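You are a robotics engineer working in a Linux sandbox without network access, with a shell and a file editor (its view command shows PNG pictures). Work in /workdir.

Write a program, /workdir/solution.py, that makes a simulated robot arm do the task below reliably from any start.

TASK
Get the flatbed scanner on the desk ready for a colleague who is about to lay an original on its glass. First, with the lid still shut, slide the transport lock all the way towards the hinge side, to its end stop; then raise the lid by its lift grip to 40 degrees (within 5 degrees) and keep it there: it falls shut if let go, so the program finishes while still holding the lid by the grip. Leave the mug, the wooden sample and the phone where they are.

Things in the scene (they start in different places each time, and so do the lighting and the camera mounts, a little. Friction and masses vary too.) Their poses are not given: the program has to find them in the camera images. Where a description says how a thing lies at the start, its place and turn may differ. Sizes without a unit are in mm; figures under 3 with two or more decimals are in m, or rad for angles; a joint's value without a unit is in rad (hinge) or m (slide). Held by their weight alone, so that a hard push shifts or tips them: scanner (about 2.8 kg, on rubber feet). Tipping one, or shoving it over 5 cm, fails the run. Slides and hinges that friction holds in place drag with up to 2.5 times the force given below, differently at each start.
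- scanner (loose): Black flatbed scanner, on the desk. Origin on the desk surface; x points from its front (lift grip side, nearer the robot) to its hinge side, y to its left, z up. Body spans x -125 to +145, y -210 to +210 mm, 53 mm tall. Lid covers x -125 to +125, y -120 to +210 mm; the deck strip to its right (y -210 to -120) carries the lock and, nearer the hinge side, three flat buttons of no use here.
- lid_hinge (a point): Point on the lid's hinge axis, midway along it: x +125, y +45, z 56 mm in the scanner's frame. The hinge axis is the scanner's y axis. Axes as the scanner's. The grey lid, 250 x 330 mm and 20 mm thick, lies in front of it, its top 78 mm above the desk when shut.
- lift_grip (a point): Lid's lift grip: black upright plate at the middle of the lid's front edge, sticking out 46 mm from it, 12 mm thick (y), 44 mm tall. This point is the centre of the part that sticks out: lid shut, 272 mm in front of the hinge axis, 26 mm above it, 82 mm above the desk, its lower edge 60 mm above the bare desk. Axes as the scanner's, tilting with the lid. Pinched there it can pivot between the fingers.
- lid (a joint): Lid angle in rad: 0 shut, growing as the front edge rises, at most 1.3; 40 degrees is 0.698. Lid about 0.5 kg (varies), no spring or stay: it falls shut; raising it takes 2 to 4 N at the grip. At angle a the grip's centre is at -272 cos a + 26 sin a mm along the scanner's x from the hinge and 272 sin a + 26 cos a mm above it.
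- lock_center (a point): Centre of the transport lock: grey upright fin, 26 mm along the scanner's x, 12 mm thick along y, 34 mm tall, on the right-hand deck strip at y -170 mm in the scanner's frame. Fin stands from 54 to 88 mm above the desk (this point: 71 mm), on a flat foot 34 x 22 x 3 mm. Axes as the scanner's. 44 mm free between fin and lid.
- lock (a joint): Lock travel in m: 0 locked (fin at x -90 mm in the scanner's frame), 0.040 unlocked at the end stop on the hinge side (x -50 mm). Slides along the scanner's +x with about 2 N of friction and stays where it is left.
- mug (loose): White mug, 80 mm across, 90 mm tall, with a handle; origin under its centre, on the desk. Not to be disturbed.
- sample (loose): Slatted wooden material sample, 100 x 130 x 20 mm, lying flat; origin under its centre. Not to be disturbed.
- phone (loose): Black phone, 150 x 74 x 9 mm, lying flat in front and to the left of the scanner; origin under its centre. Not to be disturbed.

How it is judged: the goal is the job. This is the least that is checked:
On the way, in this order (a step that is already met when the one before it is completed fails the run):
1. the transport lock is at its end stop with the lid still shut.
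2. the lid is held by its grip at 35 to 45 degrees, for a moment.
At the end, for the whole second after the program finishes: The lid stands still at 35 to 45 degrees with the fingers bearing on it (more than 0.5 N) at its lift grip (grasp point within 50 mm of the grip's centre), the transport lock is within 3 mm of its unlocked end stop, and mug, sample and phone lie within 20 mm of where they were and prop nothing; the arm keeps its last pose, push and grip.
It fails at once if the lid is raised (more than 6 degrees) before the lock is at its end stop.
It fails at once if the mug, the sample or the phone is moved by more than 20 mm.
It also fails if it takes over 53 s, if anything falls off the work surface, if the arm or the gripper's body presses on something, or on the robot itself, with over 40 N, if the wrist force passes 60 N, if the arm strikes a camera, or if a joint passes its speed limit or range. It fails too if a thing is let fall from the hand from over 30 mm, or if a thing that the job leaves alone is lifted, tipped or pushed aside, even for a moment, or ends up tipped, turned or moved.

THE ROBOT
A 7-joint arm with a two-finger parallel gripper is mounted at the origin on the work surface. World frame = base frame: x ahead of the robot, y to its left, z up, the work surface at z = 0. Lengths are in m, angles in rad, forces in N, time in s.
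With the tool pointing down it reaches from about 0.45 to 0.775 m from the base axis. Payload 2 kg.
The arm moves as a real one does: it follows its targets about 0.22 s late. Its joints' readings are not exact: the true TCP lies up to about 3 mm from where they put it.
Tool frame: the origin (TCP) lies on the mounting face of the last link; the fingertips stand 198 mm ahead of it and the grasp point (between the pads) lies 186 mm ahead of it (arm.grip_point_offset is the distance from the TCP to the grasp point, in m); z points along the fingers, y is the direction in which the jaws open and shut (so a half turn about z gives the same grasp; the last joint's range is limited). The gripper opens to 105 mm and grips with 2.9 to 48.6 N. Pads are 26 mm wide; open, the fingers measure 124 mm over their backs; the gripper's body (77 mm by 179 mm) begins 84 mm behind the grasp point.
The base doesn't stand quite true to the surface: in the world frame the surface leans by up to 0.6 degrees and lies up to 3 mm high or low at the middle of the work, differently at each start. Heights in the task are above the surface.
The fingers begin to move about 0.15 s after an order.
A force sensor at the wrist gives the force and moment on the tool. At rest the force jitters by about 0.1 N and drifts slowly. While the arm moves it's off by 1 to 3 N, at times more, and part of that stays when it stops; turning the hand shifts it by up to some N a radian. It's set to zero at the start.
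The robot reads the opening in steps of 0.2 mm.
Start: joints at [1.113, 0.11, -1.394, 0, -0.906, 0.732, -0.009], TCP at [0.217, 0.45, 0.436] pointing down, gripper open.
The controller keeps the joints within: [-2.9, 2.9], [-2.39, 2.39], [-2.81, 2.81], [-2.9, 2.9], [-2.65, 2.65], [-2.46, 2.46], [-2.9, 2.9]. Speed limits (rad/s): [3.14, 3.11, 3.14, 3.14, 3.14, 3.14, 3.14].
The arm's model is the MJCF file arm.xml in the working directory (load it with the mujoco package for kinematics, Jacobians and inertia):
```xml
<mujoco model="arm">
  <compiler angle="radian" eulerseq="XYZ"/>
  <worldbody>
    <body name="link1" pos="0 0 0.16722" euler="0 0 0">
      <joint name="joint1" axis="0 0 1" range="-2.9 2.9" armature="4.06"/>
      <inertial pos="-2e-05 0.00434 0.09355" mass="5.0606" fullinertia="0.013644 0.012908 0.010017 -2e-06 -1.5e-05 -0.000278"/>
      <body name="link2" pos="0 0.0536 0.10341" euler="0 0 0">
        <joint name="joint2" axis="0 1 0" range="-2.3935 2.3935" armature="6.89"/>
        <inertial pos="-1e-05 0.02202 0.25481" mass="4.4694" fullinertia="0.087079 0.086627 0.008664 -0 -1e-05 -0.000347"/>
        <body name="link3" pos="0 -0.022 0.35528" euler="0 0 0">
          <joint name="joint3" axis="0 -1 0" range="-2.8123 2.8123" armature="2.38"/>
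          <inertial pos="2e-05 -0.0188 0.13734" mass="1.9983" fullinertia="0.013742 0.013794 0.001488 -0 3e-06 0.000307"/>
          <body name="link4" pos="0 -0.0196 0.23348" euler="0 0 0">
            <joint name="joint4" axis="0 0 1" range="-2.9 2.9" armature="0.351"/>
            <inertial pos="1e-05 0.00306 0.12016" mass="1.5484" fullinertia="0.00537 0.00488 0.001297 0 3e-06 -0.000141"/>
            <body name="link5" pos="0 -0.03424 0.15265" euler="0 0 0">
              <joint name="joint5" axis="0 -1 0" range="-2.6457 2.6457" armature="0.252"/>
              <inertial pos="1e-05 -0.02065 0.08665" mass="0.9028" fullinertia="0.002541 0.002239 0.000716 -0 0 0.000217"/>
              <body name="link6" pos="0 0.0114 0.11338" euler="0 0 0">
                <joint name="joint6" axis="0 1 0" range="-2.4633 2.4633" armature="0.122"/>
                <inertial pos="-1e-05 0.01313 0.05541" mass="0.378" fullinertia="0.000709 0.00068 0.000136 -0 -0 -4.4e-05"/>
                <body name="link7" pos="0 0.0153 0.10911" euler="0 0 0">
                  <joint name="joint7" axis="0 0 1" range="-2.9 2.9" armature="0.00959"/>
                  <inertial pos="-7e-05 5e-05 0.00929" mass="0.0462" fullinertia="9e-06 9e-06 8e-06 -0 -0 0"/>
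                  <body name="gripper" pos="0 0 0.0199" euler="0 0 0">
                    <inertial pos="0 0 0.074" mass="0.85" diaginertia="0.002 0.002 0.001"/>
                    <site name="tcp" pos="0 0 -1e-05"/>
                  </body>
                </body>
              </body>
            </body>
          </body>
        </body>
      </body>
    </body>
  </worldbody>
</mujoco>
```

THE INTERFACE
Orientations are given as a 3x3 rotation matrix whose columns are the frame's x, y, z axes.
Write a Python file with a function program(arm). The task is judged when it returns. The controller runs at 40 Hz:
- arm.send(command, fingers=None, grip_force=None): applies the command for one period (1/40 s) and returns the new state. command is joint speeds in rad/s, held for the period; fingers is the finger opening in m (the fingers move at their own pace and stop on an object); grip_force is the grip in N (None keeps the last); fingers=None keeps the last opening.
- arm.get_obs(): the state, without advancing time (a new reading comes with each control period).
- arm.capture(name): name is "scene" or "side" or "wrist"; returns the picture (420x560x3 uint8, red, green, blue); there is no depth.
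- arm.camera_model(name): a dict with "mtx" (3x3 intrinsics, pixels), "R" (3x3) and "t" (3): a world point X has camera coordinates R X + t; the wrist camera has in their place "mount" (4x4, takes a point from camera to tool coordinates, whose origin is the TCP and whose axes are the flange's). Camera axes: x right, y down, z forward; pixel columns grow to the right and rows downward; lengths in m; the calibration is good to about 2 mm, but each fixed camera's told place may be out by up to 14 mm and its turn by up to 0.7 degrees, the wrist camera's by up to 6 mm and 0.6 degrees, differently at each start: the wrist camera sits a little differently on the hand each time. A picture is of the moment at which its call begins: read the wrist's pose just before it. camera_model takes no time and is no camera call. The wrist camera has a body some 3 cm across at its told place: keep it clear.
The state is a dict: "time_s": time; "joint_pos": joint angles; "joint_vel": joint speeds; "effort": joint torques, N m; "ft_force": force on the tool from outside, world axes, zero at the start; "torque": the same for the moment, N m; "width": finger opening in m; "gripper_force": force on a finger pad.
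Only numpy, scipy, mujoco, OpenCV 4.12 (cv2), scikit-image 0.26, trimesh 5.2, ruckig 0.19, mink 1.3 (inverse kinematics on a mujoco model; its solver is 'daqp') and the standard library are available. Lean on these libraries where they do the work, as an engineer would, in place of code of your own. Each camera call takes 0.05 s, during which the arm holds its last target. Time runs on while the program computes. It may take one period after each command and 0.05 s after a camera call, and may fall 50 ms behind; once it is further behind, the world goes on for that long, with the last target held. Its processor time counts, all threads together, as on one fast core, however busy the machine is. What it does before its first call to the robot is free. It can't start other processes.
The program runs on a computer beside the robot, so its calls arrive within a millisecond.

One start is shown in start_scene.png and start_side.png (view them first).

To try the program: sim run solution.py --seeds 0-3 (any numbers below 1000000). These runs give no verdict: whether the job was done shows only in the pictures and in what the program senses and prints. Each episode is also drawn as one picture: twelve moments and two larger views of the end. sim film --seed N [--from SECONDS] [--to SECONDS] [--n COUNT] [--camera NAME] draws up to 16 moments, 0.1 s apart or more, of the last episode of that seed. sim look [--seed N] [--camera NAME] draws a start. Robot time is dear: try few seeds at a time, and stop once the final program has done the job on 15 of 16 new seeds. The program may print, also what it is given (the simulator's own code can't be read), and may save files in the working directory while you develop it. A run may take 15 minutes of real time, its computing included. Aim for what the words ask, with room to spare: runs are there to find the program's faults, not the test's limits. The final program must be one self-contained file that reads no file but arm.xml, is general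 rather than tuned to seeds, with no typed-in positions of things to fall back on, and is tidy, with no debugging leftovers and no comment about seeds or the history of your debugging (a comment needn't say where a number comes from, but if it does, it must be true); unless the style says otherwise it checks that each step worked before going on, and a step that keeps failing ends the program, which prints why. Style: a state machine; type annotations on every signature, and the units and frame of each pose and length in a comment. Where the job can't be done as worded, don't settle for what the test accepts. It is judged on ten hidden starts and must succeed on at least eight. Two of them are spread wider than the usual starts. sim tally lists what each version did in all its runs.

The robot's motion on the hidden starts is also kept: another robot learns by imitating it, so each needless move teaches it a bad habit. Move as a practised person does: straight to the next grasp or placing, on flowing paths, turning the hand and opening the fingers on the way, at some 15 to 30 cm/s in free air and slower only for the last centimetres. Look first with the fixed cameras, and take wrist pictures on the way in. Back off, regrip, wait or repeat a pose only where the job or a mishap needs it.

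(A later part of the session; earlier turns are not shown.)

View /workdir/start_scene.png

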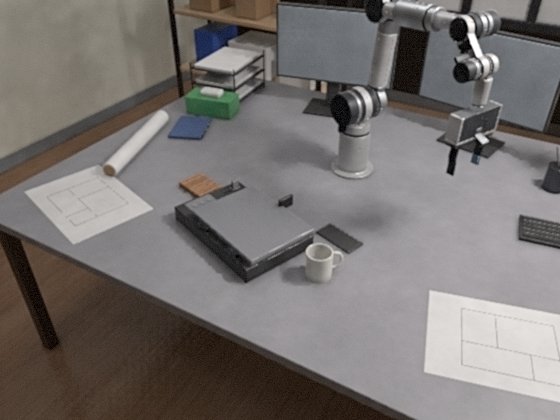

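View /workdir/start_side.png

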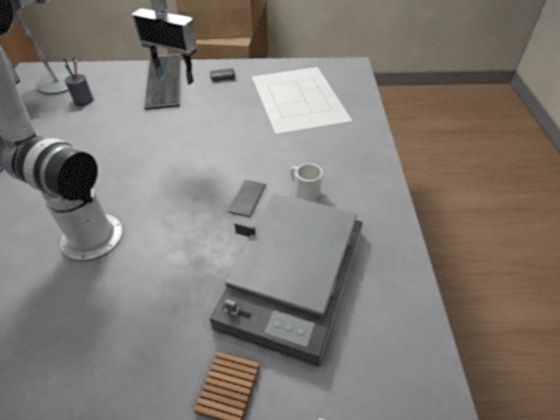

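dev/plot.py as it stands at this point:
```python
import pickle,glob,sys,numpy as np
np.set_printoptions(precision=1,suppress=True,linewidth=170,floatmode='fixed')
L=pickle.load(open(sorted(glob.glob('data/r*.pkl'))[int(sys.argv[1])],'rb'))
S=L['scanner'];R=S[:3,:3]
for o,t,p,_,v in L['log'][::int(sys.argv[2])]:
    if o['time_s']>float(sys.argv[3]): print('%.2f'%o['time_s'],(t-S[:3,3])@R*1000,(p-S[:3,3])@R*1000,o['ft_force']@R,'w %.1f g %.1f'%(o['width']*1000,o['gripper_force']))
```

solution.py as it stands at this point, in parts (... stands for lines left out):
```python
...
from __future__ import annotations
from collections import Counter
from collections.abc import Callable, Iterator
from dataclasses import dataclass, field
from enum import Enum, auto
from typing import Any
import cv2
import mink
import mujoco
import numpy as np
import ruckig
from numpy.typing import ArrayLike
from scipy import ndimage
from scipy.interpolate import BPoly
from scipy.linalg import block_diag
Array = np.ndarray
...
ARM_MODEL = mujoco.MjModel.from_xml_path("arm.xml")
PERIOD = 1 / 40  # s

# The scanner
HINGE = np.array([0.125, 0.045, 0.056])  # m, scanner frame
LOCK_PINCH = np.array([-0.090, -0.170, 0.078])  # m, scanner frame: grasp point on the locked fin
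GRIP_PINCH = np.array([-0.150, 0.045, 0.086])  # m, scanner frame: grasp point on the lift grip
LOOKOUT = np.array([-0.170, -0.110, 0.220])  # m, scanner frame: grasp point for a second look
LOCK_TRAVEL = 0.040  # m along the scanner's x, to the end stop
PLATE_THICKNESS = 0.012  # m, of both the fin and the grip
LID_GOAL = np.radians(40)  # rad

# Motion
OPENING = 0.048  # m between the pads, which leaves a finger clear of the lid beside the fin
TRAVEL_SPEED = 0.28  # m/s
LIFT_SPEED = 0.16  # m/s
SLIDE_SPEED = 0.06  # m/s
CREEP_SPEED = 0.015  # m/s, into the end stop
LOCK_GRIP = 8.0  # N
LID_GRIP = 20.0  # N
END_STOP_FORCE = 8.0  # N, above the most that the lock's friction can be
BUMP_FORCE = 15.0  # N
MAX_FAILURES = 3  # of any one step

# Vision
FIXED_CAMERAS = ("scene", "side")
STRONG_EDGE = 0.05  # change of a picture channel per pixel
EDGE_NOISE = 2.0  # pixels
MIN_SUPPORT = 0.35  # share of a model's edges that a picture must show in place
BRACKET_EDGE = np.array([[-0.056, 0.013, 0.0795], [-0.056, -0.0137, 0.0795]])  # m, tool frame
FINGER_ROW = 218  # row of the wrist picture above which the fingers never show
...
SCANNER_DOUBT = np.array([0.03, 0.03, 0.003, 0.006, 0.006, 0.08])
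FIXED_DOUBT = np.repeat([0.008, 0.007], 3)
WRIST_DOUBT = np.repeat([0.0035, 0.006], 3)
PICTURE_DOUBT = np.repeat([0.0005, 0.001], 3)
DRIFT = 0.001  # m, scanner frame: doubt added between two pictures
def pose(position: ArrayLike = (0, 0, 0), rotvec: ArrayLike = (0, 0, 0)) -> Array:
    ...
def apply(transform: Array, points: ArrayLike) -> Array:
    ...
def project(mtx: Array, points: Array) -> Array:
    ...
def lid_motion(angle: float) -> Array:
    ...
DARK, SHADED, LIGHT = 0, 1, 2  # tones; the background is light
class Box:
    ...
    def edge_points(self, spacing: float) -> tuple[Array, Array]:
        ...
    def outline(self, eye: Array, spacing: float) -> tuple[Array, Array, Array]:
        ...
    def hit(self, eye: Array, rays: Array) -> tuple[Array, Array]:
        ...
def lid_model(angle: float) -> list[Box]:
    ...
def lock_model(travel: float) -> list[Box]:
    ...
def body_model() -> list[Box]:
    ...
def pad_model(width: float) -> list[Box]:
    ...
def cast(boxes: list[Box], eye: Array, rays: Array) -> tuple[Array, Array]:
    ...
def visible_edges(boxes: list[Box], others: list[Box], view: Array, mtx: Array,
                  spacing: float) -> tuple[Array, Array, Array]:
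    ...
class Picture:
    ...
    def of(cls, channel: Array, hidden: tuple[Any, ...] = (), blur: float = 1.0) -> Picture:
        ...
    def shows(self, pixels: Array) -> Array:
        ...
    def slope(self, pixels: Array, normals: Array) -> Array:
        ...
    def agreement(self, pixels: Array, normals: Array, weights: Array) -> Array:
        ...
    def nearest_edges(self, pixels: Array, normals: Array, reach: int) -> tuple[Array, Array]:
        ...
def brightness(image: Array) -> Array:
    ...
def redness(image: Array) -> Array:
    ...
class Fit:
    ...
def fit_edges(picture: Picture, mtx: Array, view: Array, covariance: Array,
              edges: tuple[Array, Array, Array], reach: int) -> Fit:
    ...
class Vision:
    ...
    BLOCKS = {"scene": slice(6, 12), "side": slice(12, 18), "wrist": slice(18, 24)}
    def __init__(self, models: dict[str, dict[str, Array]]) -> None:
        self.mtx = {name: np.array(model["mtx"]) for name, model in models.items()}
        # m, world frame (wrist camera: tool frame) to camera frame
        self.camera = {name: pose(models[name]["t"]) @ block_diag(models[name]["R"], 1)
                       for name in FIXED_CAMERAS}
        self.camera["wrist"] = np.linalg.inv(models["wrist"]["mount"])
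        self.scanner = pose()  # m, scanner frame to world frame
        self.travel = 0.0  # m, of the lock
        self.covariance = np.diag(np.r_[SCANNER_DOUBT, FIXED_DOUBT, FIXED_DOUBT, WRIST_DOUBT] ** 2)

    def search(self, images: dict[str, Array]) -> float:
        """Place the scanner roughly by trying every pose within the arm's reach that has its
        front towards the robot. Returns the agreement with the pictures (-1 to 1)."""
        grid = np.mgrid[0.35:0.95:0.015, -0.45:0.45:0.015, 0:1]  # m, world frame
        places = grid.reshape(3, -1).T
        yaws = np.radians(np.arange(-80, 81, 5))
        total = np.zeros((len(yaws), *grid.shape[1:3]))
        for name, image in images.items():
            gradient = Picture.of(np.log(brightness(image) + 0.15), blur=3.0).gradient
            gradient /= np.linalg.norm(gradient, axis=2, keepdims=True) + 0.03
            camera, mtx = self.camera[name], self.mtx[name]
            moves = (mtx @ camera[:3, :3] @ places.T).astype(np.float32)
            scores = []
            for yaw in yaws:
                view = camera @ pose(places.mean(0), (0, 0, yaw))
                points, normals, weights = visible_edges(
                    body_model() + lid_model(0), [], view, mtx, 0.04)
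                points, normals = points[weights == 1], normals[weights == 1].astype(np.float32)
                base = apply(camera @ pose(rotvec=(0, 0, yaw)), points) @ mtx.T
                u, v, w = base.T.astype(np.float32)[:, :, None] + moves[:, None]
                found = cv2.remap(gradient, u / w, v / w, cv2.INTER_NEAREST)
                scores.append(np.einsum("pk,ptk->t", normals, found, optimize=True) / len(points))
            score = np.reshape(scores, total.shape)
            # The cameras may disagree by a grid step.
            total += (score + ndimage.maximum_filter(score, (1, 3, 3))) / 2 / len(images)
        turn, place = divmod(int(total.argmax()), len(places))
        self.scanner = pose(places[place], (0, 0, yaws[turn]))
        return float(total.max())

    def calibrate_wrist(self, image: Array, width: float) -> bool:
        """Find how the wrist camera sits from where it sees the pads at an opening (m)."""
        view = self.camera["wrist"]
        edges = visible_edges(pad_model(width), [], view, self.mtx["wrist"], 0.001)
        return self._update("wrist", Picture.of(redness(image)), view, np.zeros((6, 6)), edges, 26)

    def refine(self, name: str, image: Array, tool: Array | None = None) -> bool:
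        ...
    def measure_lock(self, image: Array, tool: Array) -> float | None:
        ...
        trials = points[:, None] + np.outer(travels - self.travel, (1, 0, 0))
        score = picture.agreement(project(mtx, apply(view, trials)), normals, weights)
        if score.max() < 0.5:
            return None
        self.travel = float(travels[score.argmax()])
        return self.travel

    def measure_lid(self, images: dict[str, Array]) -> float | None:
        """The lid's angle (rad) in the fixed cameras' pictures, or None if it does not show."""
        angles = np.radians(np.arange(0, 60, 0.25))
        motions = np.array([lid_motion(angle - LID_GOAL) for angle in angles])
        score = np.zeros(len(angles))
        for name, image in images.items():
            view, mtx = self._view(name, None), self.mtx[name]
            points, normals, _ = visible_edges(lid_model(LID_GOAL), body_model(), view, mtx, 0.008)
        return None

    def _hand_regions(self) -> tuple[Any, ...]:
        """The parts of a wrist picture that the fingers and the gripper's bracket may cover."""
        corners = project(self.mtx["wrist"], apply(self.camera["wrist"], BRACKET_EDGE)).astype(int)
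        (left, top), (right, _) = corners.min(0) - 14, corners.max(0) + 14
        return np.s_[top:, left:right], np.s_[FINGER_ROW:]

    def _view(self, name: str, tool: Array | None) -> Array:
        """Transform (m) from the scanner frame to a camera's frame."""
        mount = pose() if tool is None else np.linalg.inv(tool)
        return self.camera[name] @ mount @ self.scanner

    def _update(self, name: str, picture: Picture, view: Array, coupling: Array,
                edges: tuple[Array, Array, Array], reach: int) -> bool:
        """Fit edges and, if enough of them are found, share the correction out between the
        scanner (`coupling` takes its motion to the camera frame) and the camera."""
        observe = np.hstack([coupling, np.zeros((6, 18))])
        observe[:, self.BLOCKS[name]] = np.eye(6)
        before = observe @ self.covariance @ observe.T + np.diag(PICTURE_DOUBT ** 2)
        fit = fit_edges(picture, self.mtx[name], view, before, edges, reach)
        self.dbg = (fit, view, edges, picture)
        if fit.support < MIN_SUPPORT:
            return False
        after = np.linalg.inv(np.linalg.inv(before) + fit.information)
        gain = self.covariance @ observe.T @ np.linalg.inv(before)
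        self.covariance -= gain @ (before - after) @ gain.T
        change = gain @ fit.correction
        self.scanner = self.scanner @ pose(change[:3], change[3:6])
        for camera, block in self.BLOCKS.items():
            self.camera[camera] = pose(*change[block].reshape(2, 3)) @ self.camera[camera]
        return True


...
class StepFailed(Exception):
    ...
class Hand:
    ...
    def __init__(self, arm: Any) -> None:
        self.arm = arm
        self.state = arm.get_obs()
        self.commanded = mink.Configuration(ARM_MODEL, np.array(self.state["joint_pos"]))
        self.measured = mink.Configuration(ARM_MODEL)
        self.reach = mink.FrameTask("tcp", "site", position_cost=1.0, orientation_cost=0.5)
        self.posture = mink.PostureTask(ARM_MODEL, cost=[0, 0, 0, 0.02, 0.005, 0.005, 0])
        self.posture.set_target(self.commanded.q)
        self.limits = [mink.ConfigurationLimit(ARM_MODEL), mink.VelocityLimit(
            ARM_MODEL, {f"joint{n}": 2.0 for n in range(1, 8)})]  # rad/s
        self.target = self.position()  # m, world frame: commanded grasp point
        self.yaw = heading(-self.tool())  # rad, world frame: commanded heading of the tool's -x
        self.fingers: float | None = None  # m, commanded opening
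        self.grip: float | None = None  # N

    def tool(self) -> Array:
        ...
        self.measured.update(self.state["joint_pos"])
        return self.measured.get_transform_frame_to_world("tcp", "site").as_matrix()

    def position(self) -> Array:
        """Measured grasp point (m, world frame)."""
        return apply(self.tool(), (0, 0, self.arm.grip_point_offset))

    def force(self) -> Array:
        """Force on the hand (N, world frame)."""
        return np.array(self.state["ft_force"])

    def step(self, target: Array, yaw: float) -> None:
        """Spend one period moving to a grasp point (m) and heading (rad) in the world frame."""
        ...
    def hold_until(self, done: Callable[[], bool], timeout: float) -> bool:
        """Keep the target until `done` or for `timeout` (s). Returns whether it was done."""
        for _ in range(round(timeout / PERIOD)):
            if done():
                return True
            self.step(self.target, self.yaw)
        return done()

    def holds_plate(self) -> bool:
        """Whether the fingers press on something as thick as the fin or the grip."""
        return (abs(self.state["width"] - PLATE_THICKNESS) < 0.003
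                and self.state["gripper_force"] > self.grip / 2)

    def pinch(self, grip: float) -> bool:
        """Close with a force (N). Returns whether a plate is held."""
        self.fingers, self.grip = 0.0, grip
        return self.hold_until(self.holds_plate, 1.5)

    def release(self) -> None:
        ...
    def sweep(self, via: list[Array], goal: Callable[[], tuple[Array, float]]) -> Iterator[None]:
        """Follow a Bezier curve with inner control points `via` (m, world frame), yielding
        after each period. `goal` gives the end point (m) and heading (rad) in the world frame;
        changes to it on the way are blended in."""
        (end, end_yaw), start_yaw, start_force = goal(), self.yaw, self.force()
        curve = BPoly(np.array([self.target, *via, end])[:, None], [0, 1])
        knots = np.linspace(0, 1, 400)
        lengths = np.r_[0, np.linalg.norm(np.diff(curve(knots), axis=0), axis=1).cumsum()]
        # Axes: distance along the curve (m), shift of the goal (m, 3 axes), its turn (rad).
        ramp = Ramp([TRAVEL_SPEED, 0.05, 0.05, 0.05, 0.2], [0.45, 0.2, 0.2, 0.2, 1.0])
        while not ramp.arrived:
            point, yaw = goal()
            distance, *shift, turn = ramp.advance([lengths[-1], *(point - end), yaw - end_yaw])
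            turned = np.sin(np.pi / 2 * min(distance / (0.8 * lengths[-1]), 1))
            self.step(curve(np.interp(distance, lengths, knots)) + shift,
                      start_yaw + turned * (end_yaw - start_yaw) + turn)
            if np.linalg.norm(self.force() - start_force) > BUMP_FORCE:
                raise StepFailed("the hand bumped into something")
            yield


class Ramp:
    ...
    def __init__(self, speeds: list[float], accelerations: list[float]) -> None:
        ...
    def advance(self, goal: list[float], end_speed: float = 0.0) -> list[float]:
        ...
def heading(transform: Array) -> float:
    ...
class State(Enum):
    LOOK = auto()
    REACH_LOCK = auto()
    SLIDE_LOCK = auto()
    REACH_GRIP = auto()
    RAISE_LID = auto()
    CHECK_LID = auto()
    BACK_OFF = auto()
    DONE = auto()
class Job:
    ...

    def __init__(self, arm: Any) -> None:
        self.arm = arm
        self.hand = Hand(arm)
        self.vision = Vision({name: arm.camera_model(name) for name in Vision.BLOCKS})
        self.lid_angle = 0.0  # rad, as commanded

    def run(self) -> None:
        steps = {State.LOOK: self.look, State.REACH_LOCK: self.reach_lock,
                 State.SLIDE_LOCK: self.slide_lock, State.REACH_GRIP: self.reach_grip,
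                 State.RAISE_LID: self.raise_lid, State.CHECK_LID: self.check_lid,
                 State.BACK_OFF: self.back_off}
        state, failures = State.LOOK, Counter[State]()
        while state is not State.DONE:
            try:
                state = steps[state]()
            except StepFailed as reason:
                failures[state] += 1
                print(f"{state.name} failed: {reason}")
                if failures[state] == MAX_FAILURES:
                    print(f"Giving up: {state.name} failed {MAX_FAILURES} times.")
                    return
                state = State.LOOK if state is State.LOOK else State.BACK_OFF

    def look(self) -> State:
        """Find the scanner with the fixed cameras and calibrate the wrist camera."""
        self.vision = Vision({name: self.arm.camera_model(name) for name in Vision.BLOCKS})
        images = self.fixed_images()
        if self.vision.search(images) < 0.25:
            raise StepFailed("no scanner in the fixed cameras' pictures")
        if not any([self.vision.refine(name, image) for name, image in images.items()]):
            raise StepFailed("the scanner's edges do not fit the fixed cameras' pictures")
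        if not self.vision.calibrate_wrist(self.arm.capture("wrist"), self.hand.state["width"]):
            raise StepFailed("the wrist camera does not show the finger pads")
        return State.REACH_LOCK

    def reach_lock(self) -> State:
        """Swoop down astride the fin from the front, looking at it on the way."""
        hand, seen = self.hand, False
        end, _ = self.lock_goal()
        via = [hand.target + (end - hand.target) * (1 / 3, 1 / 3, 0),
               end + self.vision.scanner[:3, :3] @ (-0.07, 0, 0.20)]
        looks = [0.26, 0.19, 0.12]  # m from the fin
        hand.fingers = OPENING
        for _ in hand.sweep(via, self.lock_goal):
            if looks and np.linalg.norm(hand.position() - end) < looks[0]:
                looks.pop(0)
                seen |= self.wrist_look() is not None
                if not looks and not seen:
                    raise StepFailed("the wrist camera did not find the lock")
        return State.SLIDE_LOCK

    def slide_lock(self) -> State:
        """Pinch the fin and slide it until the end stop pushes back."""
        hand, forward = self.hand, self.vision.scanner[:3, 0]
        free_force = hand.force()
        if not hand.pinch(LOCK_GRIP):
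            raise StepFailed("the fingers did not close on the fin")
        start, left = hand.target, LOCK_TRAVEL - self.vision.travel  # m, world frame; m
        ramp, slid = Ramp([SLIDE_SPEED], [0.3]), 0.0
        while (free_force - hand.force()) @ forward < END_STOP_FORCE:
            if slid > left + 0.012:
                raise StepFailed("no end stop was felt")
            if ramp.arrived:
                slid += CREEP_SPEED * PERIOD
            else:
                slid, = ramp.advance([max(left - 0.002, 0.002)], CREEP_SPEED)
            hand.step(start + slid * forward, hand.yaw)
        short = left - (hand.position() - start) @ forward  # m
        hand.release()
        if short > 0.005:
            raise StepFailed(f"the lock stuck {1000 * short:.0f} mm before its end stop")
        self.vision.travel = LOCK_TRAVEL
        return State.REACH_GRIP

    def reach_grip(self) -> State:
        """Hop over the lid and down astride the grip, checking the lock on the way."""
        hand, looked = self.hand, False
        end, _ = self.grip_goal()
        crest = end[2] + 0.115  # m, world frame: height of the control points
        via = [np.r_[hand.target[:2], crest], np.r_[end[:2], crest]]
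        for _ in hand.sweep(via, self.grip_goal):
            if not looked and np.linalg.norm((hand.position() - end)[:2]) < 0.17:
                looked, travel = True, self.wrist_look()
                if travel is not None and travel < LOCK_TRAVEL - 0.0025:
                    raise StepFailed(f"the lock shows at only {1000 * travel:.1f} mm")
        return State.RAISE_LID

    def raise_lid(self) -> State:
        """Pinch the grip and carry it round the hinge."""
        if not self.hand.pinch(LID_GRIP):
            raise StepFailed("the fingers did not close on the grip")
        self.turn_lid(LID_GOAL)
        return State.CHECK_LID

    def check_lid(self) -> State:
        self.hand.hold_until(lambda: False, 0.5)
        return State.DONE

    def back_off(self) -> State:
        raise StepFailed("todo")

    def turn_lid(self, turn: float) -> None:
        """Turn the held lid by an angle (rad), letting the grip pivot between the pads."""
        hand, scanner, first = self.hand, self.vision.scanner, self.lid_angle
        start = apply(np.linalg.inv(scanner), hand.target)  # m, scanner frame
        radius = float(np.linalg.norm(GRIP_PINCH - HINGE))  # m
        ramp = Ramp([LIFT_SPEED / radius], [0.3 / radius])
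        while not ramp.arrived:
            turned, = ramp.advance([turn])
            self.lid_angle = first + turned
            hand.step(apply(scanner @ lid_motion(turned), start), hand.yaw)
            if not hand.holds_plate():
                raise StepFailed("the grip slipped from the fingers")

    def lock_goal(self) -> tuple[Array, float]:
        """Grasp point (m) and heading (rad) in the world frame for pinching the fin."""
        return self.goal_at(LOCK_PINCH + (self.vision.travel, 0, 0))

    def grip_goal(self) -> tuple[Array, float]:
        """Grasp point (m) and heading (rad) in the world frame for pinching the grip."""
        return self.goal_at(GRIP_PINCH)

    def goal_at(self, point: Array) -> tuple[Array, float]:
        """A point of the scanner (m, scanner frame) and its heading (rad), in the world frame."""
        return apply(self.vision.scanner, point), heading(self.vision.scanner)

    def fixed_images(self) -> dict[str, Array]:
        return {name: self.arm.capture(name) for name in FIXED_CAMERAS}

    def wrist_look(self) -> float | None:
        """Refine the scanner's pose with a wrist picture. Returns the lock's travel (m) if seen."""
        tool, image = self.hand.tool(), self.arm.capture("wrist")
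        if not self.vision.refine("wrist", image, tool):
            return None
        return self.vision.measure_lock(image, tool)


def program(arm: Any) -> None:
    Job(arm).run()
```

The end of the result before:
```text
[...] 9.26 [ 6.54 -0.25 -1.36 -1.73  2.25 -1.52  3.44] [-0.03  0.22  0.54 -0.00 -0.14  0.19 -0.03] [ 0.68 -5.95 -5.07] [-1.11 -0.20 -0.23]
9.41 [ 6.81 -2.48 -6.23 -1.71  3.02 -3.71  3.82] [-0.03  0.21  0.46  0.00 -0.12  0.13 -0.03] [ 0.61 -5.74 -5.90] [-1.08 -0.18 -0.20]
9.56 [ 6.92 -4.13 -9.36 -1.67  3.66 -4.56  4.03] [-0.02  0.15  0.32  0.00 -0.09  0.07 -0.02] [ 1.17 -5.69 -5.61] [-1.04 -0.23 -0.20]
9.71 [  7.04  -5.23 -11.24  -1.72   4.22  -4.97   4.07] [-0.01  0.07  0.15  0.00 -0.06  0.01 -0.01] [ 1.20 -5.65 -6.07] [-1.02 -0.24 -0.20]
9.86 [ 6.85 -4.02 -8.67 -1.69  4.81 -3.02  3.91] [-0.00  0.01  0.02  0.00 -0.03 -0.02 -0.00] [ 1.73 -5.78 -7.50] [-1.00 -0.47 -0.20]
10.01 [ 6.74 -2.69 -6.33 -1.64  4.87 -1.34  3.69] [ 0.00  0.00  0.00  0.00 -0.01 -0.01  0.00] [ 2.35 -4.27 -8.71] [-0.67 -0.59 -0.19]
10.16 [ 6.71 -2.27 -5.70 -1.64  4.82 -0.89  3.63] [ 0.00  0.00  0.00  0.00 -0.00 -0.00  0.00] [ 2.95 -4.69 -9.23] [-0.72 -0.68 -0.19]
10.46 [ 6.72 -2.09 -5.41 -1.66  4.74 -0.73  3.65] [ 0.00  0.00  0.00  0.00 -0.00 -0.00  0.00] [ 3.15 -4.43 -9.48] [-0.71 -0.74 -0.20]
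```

```bash
cd /workdir; python - <<'E'
s=open('solution.py').read()
def between(a,b,new):
    global s
    i=s.index(a); j=s.index(b,i); s=s[:i]+new+s[j:]
def rep(a,b):
    global s
    assert s.count(a)==1,(a,s.count(a)); s=s.replace(a,b)
rep('''LOCK_GRIP = 8.0  # N''','''LOCK_GRIP = 12.0  # N''')
rep('''END_STOP_FORCE = 8.0  # N, above the most that the lock's friction can be
BUMP_FORCE = 15.0  # N
''','''END_STOP_FORCE = 3.0  # N on top of the lock's sliding friction
JAM_FORCE = 18.0  # N, more than any step needs
SLACK_FORCE = 1.5  # N of side load that the hand does not give way to
GIVE = 0.0008  # m/s for each N of side load beyond that
''')
rep('''LID_GOAL = np.radians(40)  # rad
''','''LID_GOAL = np.radians(40)  # rad
LID_TOLERANCE = np.radians(2.5)  # rad
''')
between('    def measure_lid','    def _hand_regions','''    def measure_lid(self, images: dict[str, Array]) -> float | None:
        """The raised lid's angle (rad) in the fixed cameras' pictures, or None if no angle
        stands out. What lies behind the lid is unknown, so edges count in either sense."""
        angles = LID_GOAL + np.radians(np.arange(-15, 15.1, 0.25))
        motions = [lid_motion(angle - LID_GOAL) for angle in angles]
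        slopes = []
        for name, image in images.items():
            view, mtx = self._view(name, None), self.mtx[name]
            points, normals, _ = visible_edges(lid_model(LID_GOAL), body_model(), view, mtx, 0.008)
            trials = np.stack([apply(view @ motion, points) for motion in motions], axis=1)
            slopes.append(Picture.of(brightness(image)).slope(project(mtx, trials), normals))
        score = np.tanh(abs(np.vstack(slopes)) / STRONG_EDGE).mean(0)
        best = angles[score.argmax()]
        rival = score[abs(angles - best) > LID_TOLERANCE].max()
        return float(best) if score.max() > 1.15 * rival else None

''')
rep('''        self.covariance = np.diag(np.r_[SCANNER_DOUBT, FIXED_DOUBT, FIXED_DOUBT, WRIST_DOUBT] ** 2)
''','''        self.covariance = np.diag(np.r_[SCANNER_DOUBT, FIXED_DOUBT, FIXED_DOUBT, WRIST_DOUBT] ** 2)
        self.wrist_calibrated = False
''')
rep('''        self.scanner = pose(places[place], (0, 0, yaws[turn]))
''','''        self.scanner = pose(places[place], (0, 0, yaws[turn]))
        self.covariance = block_diag(np.diag(SCANNER_DOUBT ** 2), self.covariance[6:, 6:])
''')
rep('''width: float) -> bool:
        """Find how''','''width: float) -> None:
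        """Find how''')
rep('''        return self._update("wrist", Picture.of(redness(image)), view, np.zeros((6, 6)), edges, 26)''',
'''        self.wrist_calibrated = self._update(
            "wrist", Picture.of(redness(image)), view, np.zeros((6, 6)), edges, 26)''')
rep('''        self.dbg = (fit, view, edges, picture)
''','')
rep('''        self.grip: float | None = None  # N
''','''        self.grip = LOCK_GRIP  # N
        self.free_force = np.zeros(3)  # N, world frame: what the sensor reads with no contact
''')
between('    def force(self)','    def step(','''    def load(self) -> Array:
        """Force on the hand from contact (N, world frame)."""
        return self.state["ft_force"] - self.free_force

    def give_way(self, along: Array) -> Array:
        """One period's shift (m) that eases the load across a unit direction, world frame."""
        across = self.load() - along * (self.load() @ along)
        size = max(float(np.linalg.norm(across)), SLACK_FORCE)
        return across * (1 - SLACK_FORCE / size) * GIVE * PERIOD

''')
rep('''        self.fingers, self.grip = 0.0, grip
        return self.hold_until(self.holds_plate, 1.5)''','''        self.fingers, self.grip = 0.0, grip
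        self.hold_until(lambda: self.state["width"] < OPENING - 0.010, 1.0)
        self.free_force = np.array(self.state["ft_force"])
        return self.hold_until(self.holds_plate, 1.0)''')
rep("self.yaw, self.force()","self.yaw, self.load()")
rep('''            if np.linalg.norm(self.force() - start_force) > BUMP_FORCE:''','''            if min(map(np.linalg.norm, (self.load(), self.load() - start_force))) > JAM_FORCE:''')
between('    def run(self)','    def lock_goal','''    def run(self) -> None:
        steps = {State.LOOK: self.look, State.REACH_LOCK: self.reach_lock,
                 State.SLIDE_LOCK: self.slide_lock, State.REACH_GRIP: self.reach_grip,
                 State.RAISE_LID: self.raise_lid, State.CHECK_LID: self.check_lid,
                 State.BACK_OFF: self.back_off}
        retry_in_place = (State.LOOK, State.CHECK_LID)
        state, failures = State.LOOK, Counter[State]()
        while state is not State.DONE:
            try:
                state = steps[state]()
            except StepFailed as reason:
                failures[state] += 1
                print(f"{state.name} failed: {reason}.")
                if failures[state] == MAX_FAILURES:
                    print(f"Giving up: {state.name} failed {MAX_FAILURES} times.")
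                    return
                state = state if state in retry_in_place else State.BACK_OFF

    def look(self) -> State:
        """Find the scanner with the fixed cameras and calibrate the wrist camera."""
        vision, images = self.vision, self.fixed_images()
        if vision.search(images) < 0.25:
            raise StepFailed("there is no scanner in the fixed cameras' pictures")
        if not any([vision.refine(name, image) for name, image in images.items()]):
            raise StepFailed("the scanner's edges do not fit the fixed cameras' pictures")
        if not vision.wrist_calibrated:
            vision.calibrate_wrist(self.arm.capture("wrist"), self.hand.state["width"])
        if not vision.wrist_calibrated:
            raise StepFailed("the wrist camera does not show the finger pads")
        return State.REACH_LOCK

    def reach_lock(self) -> State:
        """Swoop down astride the fin from the front, looking at it on the way."""
        hand, seen = self.hand, False
        end, _ = self.lock_goal()
        gap = end - hand.target  # m, world frame
        via = [hand.target + gap * (1 / 3, 1 / 3, 0),
               end + self.vision.scanner[:3, :3] @ (-0.07, 0, -gap[2])]
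        looks = [0.25, 0.18, 0.12]  # m from the fin
        hand.fingers = OPENING
        for _ in hand.sweep(via, self.lock_goal):
            if looks and np.linalg.norm(hand.position() - end) < looks[0]:
                looks.pop(0)
                seen |= self.wrist_look() is not None
                if not looks and not seen:
                    raise StepFailed("the wrist camera did not find the lock")
        return State.SLIDE_LOCK

    def slide_lock(self) -> State:
        """Pinch the fin and slide it until the end stop pushes back."""
        hand, forward = self.hand, self.vision.scanner[:3, 0]
        if not hand.pinch(LOCK_GRIP):
            raise StepFailed("the fingers did not close on the fin")
        start = hand.target.copy()  # m, world frame
        stroke = max(LOCK_TRAVEL - self.vision.travel, 0.002)  # m
        end = hand.position() + stroke * forward  # m, world frame
        ramp, slid, drag = Ramp([SLIDE_SPEED], [0.3]), 0.0, []
        while True:
            slid = slid + CREEP_SPEED * PERIOD if ramp.arrived else ramp.advance(
                [stroke], CREEP_SPEED)[0]
            start += hand.give_way(forward)
            hand.step(start + slid * forward, hand.yaw)
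            left, push = (end - hand.position()) @ forward, -hand.load() @ forward  # m, N
            if left > 0.004:
                drag.append(push)
            elif push > np.median(drag[-8:] or LOCK_DRAG) + END_STOP_FORCE:
                break
            if push > JAM_FORCE:
                raise StepFailed(f"the lock stuck {1000 * left:.0f} mm before its end stop")
            if slid > stroke + 0.014:
                raise StepFailed("no end stop was felt")
        hand.release()
        self.vision.travel = LOCK_TRAVEL
        return State.REACH_GRIP

    def reach_grip(self) -> State:
        """Hop over the lid and down astride the grip, checking the lock on the way."""
        hand, looked = self.hand, False
        end, _ = self.grip_goal()
        crest = end[2] + 0.110  # m, world frame: height of the control points
        via = [np.r_[hand.target[:2], crest], np.r_[end[:2], crest]]
        for _ in hand.sweep(via, self.grip_goal):
            if not looked and np.linalg.norm((hand.position() - end)[:2]) < 0.11:
                looked, travel = True, self.wrist_look()
                if travel is not None and travel < LOCK_TRAVEL - LOCK_TOLERANCE:
                    raise StepFailed(f"the lock shows a travel of only {1000 * travel:.1f} mm")
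        return State.RAISE_LID

    def raise_lid(self) -> State:
        """Pinch the grip and carry it round the hinge."""
        if not self.hand.pinch(LID_GRIP):
            raise StepFailed("the fingers did not close on the grip")
        self.turn_lid(LID_GOAL)
        return State.CHECK_LID

    def check_lid(self) -> State:
        """Check the hold and the lid's angle once the arm is still, and put the angle right."""
        hand = self.hand
        hand.settle()
        if not hand.holds_plate():
            print("The grip has slipped from the fingers.")
            return State.BACK_OFF
        angle = self.vision.measure_lid(self.fixed_images())
        if angle is None:
            print("Done: the lid is held; its angle is known from the hand's path alone.")
        elif abs(angle - LID_GOAL) < LID_TOLERANCE:
            print(f"Done: the lid is held at {np.degrees(angle):.1f} degrees.")
        else:
            self.lid_angle = angle
            self.turn_lid(LID_GOAL)
            raise StepFailed(f"the lid stood at {np.degrees(angle):.1f} degrees")
        return State.DONE

    def back_off(self) -> State:
        """After a mishap: put the lid down, let go, rise and see what is left to do."""
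        hand = self.hand
        if self.lid_angle > 0 and hand.holds_plate():
            self.turn_lid(0.0)
            hand.settle()
        self.lid_angle = 0.0
        hand.release()
        end, _ = self.goal_at(LOOKOUT)
        above = np.r_[hand.target[:2], max(end[2], hand.target[2])]  # m, world frame
        for _ in hand.sweep([above, above], lambda: self.goal_at(LOOKOUT)):
            pass
        hand.settle()
        travel = self.wrist_look()
        if travel is None:
            return State.LOOK
        return State.REACH_LOCK if travel < LOCK_TRAVEL - LOCK_TOLERANCE else State.REACH_GRIP

    def turn_lid(self, goal: float) -> None:
        """Turn the held lid to an angle (rad), letting the grip pivot between the pads."""
        hand, scanner, first = self.hand, self.vision.scanner, self.lid_angle
        lid = scanner @ lid_motion(first)  # m, lid to world frame
        held = apply(np.linalg.inv(lid), hand.target)  # m, lid frame
        tangent = np.cross((0, 1, 0), GRIP_PINCH - HINGE)  # m per rad, lid frame
        radius = float(np.linalg.norm(tangent))  # m
        ramp = Ramp([LIFT_SPEED / radius], [0.3 / radius])
        while not ramp.arrived:
            self.lid_angle = first + ramp.advance([goal - first])[0]
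            lid = scanner @ lid_motion(self.lid_angle)
            arm = hand.position() - apply(scanner, HINGE)  # m, world frame
            along = np.cross(scanner[:3, 1], arm) / np.linalg.norm(arm)
            held += hand.give_way(along) @ lid[:3, :3]
            hand.step(apply(lid, held), hand.yaw)
            if not hand.holds_plate():
                raise StepFailed("the grip slipped from the fingers")
            if goal > first and -hand.load() @ along > JAM_FORCE:
                raise StepFailed("the lid does not rise")

''')
rep('''        tangent = np.cross((0, 1, 0), GRIP_PINCH - HINGE)  # m per rad, lid frame
        radius = float(np.linalg.norm(tangent))  # m
''','''        radius = float(np.linalg.norm(GRIP_PINCH - HINGE))  # m
''')
rep('''    def holds_plate(self)''','''    def settle(self) -> None:
        """Wait for the arm to catch up with its target."""
        self.hold_until(lambda: np.abs(self.state["joint_vel"]).max() < 0.01, 1.0)

    def holds_plate(self)''')
rep('''PLATE_THICKNESS = 0.012''','''LOCK_TOLERANCE = 0.0025  # m
LOCK_DRAG = 5.0  # N, the most that its friction can be
PLATE_THICKNESS = 0.012''')
open('solution.py','w').write(s)
E
cat solution.py dev/logwrap.py > dev/run.py; sim run dev/run.py --seeds 2-4; python dev/plot.py -1 4 3.0
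```

```text
seed 2: ran (12.77 s, 0.23 s of it while the program computed)
  peaks (forces smoothed over 0.04 s; joint_speed as a share of its limit): {'wrist_N': 10.78, 'joint_speed': 0.25}
  printed:
      0.00 scene True [ 451.3 -172.4   76.6] [436.4  50.3  85.3] -11.78
      0.00 side True [ 460.8 -170.6   75.7] [444.5  52.   84.3] -11.41
      0.00 wrist True [ 460.8 -170.6   75.7] [444.5  52.   84.3] -11.41
      2.65 wrist True [ 458.8 -179.5   75.8] [444.6  43.3  84.4] -11.97
         lock None
      2.95 wrist True [ 459.8 -180.2   75.7] [445.3  42.5  85.1] -11.9
         lock 0.01
      3.23 wrist True [ 460.  -180.8   75. ] [445.5  41.9  85.1] -11.88
         lock 0.0095
      6.80 wrist True [ 460.  -180.6   74.7] [445.5  42.1  84.9] -11.88
         lock 0.03950000000000001
    Done: the lid is held; its angle is known from the hand's path alone.
seed 3: ran (12.72 s, 0.27 s of it while the program computed)
  peaks (forces smoothed over 0.04 s; joint_speed as a share of its limit): {'wrist_N': 12.51, 'joint_speed': 0.25}
  printed:
      0.00 scene True [ 461.8 -151.1   77.5] [444.6  71.4  85.6] -11.19
      0.00 side True [ 462.1 -145.2   76.2] [444.6  77.3  83.9] -11.1
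      0.00 wrist True [ 462.1 -145.2   76.2] [444.6  77.3  83.9] -11.1
      2.62 wrist True [ 459.1 -149.4   68.7] [442.1  73.1  76.7] -11.22
         lock None
      2.92 wrist True [ 459.3 -149.    69.7] [442.1  73.6  77.8] -11.2
         lock 0.01
      3.19 wrist True [ 459.2 -148.5   70.3] [442.   74.1  78.2] -11.2
         lock 0.0095
      6.77 wrist True [ 459.3 -149.5   70.1] [442.3  73.   78.1] -11.24
         lock 0.03900000000000001
    Done: the lid is held at 39.8 degrees.
seed 4: ran (12.42 s, 0.24 s of it while the program computed)
  peaks (forces smoothed over 0.04 s; joint_speed as a share of its limit): {'wrist_N': 10.21, 'joint_speed': 0.26}
  printed:
      0.00 scene True [ 432.5 -125.4   79.1] [437.7  97.8  86.9] -16.92
      0.00 side True [ 428.9 -124.    79.2] [433.9  99.2  86.6] -16.87
      0.00 wrist True [ 428.9 -124.    79.2] [433.9  99.2  86.6] -16.87
      2.47 wrist True [ 437.5 -124.    79.1] [443.1  99.1  86.6] -17.04
         lock None
      2.77 wrist True [ 434.  -123.2   80. ] [439.8  99.9  88. ] -17.1
         lock 0.013500000000000002
      3.04 wrist True [ 433.7 -123.6   80.5] [439.5  99.5  88.8] -17.09
         lock 0.013500000000000002
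      6.47 wrist True [ 433.1 -123.4   79.7] [438.8  99.7  88.2] -17.07
         lock 0.03950000000000001
    Done: the lid is held; its angle is known from the hand's path alone.
seed 2 drawn, picture: /workdir/pics/film_27_2.png
seed 3 drawn, picture: /workdir/pics/film_27_3.png
seed 4 drawn, picture: /workdir/pics/film_27_4.png
3 run
3.10 [-138.7 -133.6  156.7] [-169.7  -94.9  180.9] [-0.5 -0.6 -0.4] w 48.0 g 0.0
3.20 [-121.8 -151.0  139.2] [-158.4 -111.8  171.2] [-1.4 -0.8  0.6] w 48.0 g 0.0
3.35 [-106.5 -161.7  121.7] [-137.2 -137.3  151.3] [ 0.5 -1.6  0.3] w 48.0 g 0.0
3.45 [ -94.5 -167.0  105.6] [-125.9 -149.3  138.2] [-1.3 -0.4  0.2] w 48.0 g 0.0
3.55 [ -86.8 -169.2   93.0] [-113.4 -158.2  124.4] [-0.2 -0.6  0.3] w 48.0 g 0.0
3.65 [ -82.9 -170.0   84.2] [-102.8 -164.0  109.9] [-0.3 -1.4 -0.3] w 48.0 g 0.0
3.75 [ -81.0 -170.2   79.4] [ -95.4 -167.2   97.3] [-0.9 -0.7  0.3] w 48.0 g 0.0
3.85 [ -80.5 -170.2   78.2] [ -89.5 -168.9   88.3] [-0.8 -0.6  0.5] w 48.0 g 0.0
3.95 [ -80.5 -170.2   78.2] [ -85.0 -169.7   83.1] [-0.4 -0.5  0.1] w 48.0 g 0.0
4.05 [ -80.5 -170.2   78.2] [ -82.5 -170.1   80.8] [-0.0 -1.0 -0.1] w 48.0 g 0.0
4.15 [ -80.5 -170.2   78.2] [ -81.2 -170.4   80.0] [-0.7 -0.7  0.2] w 37.3 g 0.0
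4.25 [ -80.5 -170.2   78.2] [ -80.6 -170.5   79.6] [-0.7 -0.7  0.1] w 20.7 g 0.0
4.35 [ -80.5 -169.7   78.3] [ -80.4 -170.0   79.4] [-1.7  4.5  2.0] w 11.9 g 12.0
4.45 [ -79.2 -169.4   78.5] [ -80.4 -169.9   79.4] [-2.0  4.5  3.6] w 11.9 g 12.0
4.55 [ -75.1 -169.1   78.7] [ -80.3 -170.0   79.4] [-5.0  5.1  5.3] w 11.9 g 12.0
4.65 [ -69.3 -168.6   79.0] [ -78.6 -170.2   79.4] [-4.8  8.8  4.6] w 12.1 g 12.0
4.75 [ -63.3 -168.0   79.3] [ -75.3 -170.8   79.4] [-5.2  6.8  3.0] w 12.1 g 12.0
4.85 [ -57.3 -167.5   79.4] [ -70.3 -170.8   79.4] [-5.0  5.9  1.4] w 11.9 g 12.0
4.95 [ -52.6 -167.2   79.5] [ -64.3 -170.7   79.5] [-5.2  3.3  0.1] w 11.9 g 12.0
5.05 [ -50.4 -167.1   79.4] [ -58.4 -170.7   79.4] [-5.3  1.5 -0.0] w 11.9 g 12.0
5.15 [ -48.9 -167.1   79.4] [ -54.0 -170.5   79.5] [-5.1 -4.4 -1.6] w 11.9 g 12.0
5.25 [ -47.4 -167.3   79.3] [ -51.0 -170.5   79.5] [-4.9 -5.3 -2.5] w 11.9 g 12.0
5.35 [ -45.9 -167.6   79.2] [ -49.7 -170.4   79.5] [-7.4 -5.6  0.2] w 11.9 g 12.0
5.45 [ -45.5 -167.6   79.2] [ -49.7 -170.4   79.4] [-10.1  -5.4   3.1] w 11.9 g 12.0
5.55 [ -45.5 -167.6   79.2] [ -47.7 -170.4   79.6] [ 0.8 -1.1  0.4] w 13.3 g 0.0
5.65 [ -45.5 -167.6   79.4] [ -45.7 -169.9   80.4] [-0.7 -0.6 -0.0] w 26.7 g 0.0
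5.75 [ -45.5 -167.6   82.3] [ -44.9 -169.2   80.4] [-0.6 -1.0  0.1] w 42.9 g 0.0
5.85 [ -45.8 -167.0   89.6] [ -44.3 -168.7   80.8] [-0.9 -1.1  0.1] w 47.4 g 0.0
5.95 [ -46.8 -164.8  101.1] [ -43.1 -168.4   82.2] [-0.3 -0.7 -0.5] w 47.9 g 0.0
6.05 [ -49.5 -159.2  116.2] [ -45.3 -167.1   87.8] [-1.5 -0.7 -0.2] w 48.0 g 0.0
6.15 [ -54.8 -148.0  132.9] [ -46.6 -164.4   99.8] [-0.7 -0.4 -0.5] w 48.0 g 0.0
6.25 [ -63.5 -130.3  148.5] [ -49.1 -158.4  115.3] [-0.3 -1.8 -0.1] w 48.0 g 0.0
6.35 [ -74.6 -107.7  160.0] [ -53.8 -147.2  131.9] [-1.2 -0.2 -0.2] w 48.0 g 0.0
6.45 [-86.5 -83.3 166.6] [ -58.2 -130.8  149.5] [ 0.2 -1.1  1.1] w 48.0 g 0.0
6.55 [-98.8 -58.2 168.6] [ -67.2 -109.7  162.1] [ 0.2 -0.9  0.1] w 48.0 g 0.0
6.65 [-111.2  -33.2  166.4] [-78.6 -86.1 169.2] [-0.7 -1.4 -0.6] w 48.0 g 0.0
6.75 [-123.2   -8.9  159.5] [-90.5 -61.3 172.1] [ 0.3 -0.2  0.4] w 48.0 g 0.0
6.90 [-134.0   13.0  147.7] [-112.2  -24.9  167.9] [-1.7 -0.3  0.4] w 48.0 g 0.0
7.00 [-142.0   29.3  132.5] [-122.6   -6.1  161.8] [-0.1 -0.8  0.4] w 48.0 g 0.0
7.10 [-146.8   38.9  116.7] [-130.3   10.9  152.4] [-0.8 -0.3  0.8] w 48.0 g 0.0
7.20 [-149.1   43.3  103.1] [-137.5   25.5  139.7] [-0.8 -0.5 -0.0] w 48.0 g 0.0
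7.30 [-149.8   44.8   93.1] [-141.7   35.8  126.6] [-0.3 -0.3  0.7] w 48.0 g 0.0
7.40 [-150.0   45.0   87.5] [-145.6   41.0  111.4] [-1.0 -0.4 -0.2] w 48.0 g 0.0
7.50 [-150.0   45.0   86.0] [-148.2   43.0   99.1] [-0.6 -0.6 -0.5] w 48.0 g 0.0
7.60 [-150.0   45.0   86.0] [-149.1   43.8   92.0] [-0.6 -0.7  0.0] w 48.0 g 0.0
7.70 [-150.0   45.0   86.0] [-149.2   44.2   88.9] [-0.6 -0.5 -0.4] w 48.0 g 0.0
7.80 [-150.0   45.0   86.0] [-149.1   44.5   87.8] [-0.8 -0.7 -0.1] w 37.3 g 0.0
7.90 [-150.0   45.0   86.0] [-149.1   44.7   87.3] [-1.0 -0.8 -0.3] w 20.7 g 0.0
8.00 [-150.0   45.0   86.0] [-149.2   44.8   87.1] [-0.8 -2.0  2.2] w 11.9 g 20.0
8.10 [-149.9   45.0   86.8] [-149.2   44.8   87.1] [-1.0 -2.2  2.5] w 11.9 g 20.0
8.20 [-149.5   45.0   90.1] [-149.2   44.8   87.1] [-1.0 -2.0  2.5] w 11.9 g 20.0
8.30 [-148.7   45.0   96.4] [-149.2   44.8   87.1] [-1.1 -2.0  2.5] w 11.9 g 20.0
8.40 [-147.1   45.0  105.7] [-149.1   44.8   87.4] [ 1.8 -1.6 -3.6] w 11.9 g 20.0
8.50 [-144.3   44.9  117.8] [-148.6   44.9   92.4] [ 5.2 -6.0 -5.1] w 11.9 g 20.0
8.60 [-140.2   44.5  132.3] [-147.5   45.3  102.0] [ 3.8 -6.4 -4.9] w 11.9 g 20.0
8.70 [-135.1   44.1  147.4] [-145.6   46.0  113.4] [ 2.8 -7.2 -4.7] w 11.9 g 20.0
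8.80 [-129.1   43.7  162.2] [-142.6   46.5  126.6] [ 1.7 -7.0 -3.8] w 11.9 g 20.0
8.90 [-122.4   43.5  176.7] [-138.3   46.4  141.0] [-0.6 -2.5 -3.9] w 12.1 g 20.0
9.00 [-115.0   43.4  190.8] [-132.3   46.5  157.0] [-1.8 -2.6 -3.7] w 11.9 g 20.0
9.10 [-106.7   43.4  204.4] [-125.1   46.6  173.2] [-0.9 -2.7 -3.4] w 11.9 g 20.0
9.20 [-97.7  43.3 217.5] [-117.7   46.7  187.5] [-0.7 -1.2 -4.5] w 11.9 g 20.0
9.30 [-88.3  43.2 229.6] [-109.7   46.7  201.1] [-0.4 -2.6 -4.0] w 11.9 g 20.0
9.40 [-80.0  43.2 239.2] [-100.9   46.8  214.2] [-0.7 -2.0 -3.4] w 11.9 g 20.0
9.50 [-73.3  43.1 246.4] [-92.0  46.9 226.0] [-0.7 -2.5 -4.0] w 11.9 g 20.0
9.60 [-68.4  43.1 251.1] [-83.8  46.9 235.8] [-0.3 -2.5 -3.9] w 11.9 g 20.0
9.70 [-65.6  43.0 253.7] [-77.0  47.0 243.2] [-0.2 -2.1 -3.5] w 11.9 g 20.0
9.80 [-64.8  43.0 254.4] [-71.8  47.0 248.5] [-0.7 -0.3 -3.7] w 11.9 g 20.0
9.90 [-64.7  43.0 254.4] [-68.2  46.9 252.1] [-1.4  3.4 -3.1] w 11.9 g 20.0
10.00 [-64.7  43.0 254.4] [-66.3  46.9 253.9] [-1.8  6.3 -2.7] w 11.9 g 20.0
10.10 [-64.7  43.0 254.4] [-65.6  46.9 254.5] [-1.0  6.8 -4.0] w 11.9 g 20.0
10.20 [-64.7  43.0 254.4] [-65.4  46.9 254.7] [-0.4  6.8 -4.4] w 11.9 g 20.0
10.55 [-64.7  43.0 254.4] [-65.4  46.9 254.7] [ 0.2  7.2 -5.3] w 11.9 g 20.0
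10.65 [-64.7  43.0 254.4] [-65.4  46.9 254.8] [ 0.2  7.0 -5.2] w 11.9 g 20.0
10.75 [-64.7  43.0 254.4] [-65.3  46.9 254.8] [ 0.3  7.1 -5.5] w 11.9 g 20.0
10.85 [-64.7  43.0 254.4] [-65.4  46.8 254.8] [ 0.4  7.0 -5.3] w 11.9 g 20.0
10.95 [-64.7  43.0 254.4] [-65.4  46.9 254.8] [ 0.3  7.0 -5.2] w 11.9 g 20.0
11.05 [-64.7  43.0 254.4] [-65.4  46.9 254.8] [ 0.3  7.0 -5.4] w 11.9 g 20.0
11.15 [-64.7  43.0 254.4] [-65.4  46.9 254.8] [ 0.3  6.9 -5.6] w 11.9 g 20.0
11.25 [-64.7  43.0 254.4] [-65.4  46.9 254.8] [ 0.2  7.1 -5.5] w 11.9 g 20.0
11.35 [-64.7  43.0 254.4] [-65.4  46.9 254.8] [ 0.4  7.0 -5.2] w 11.9 g 20.0
11.45 [-64.7  43.0 254.4] [-65.3  46.9 254.8] [ 0.3  6.8 -5.5] w 11.9 g 20.0
```

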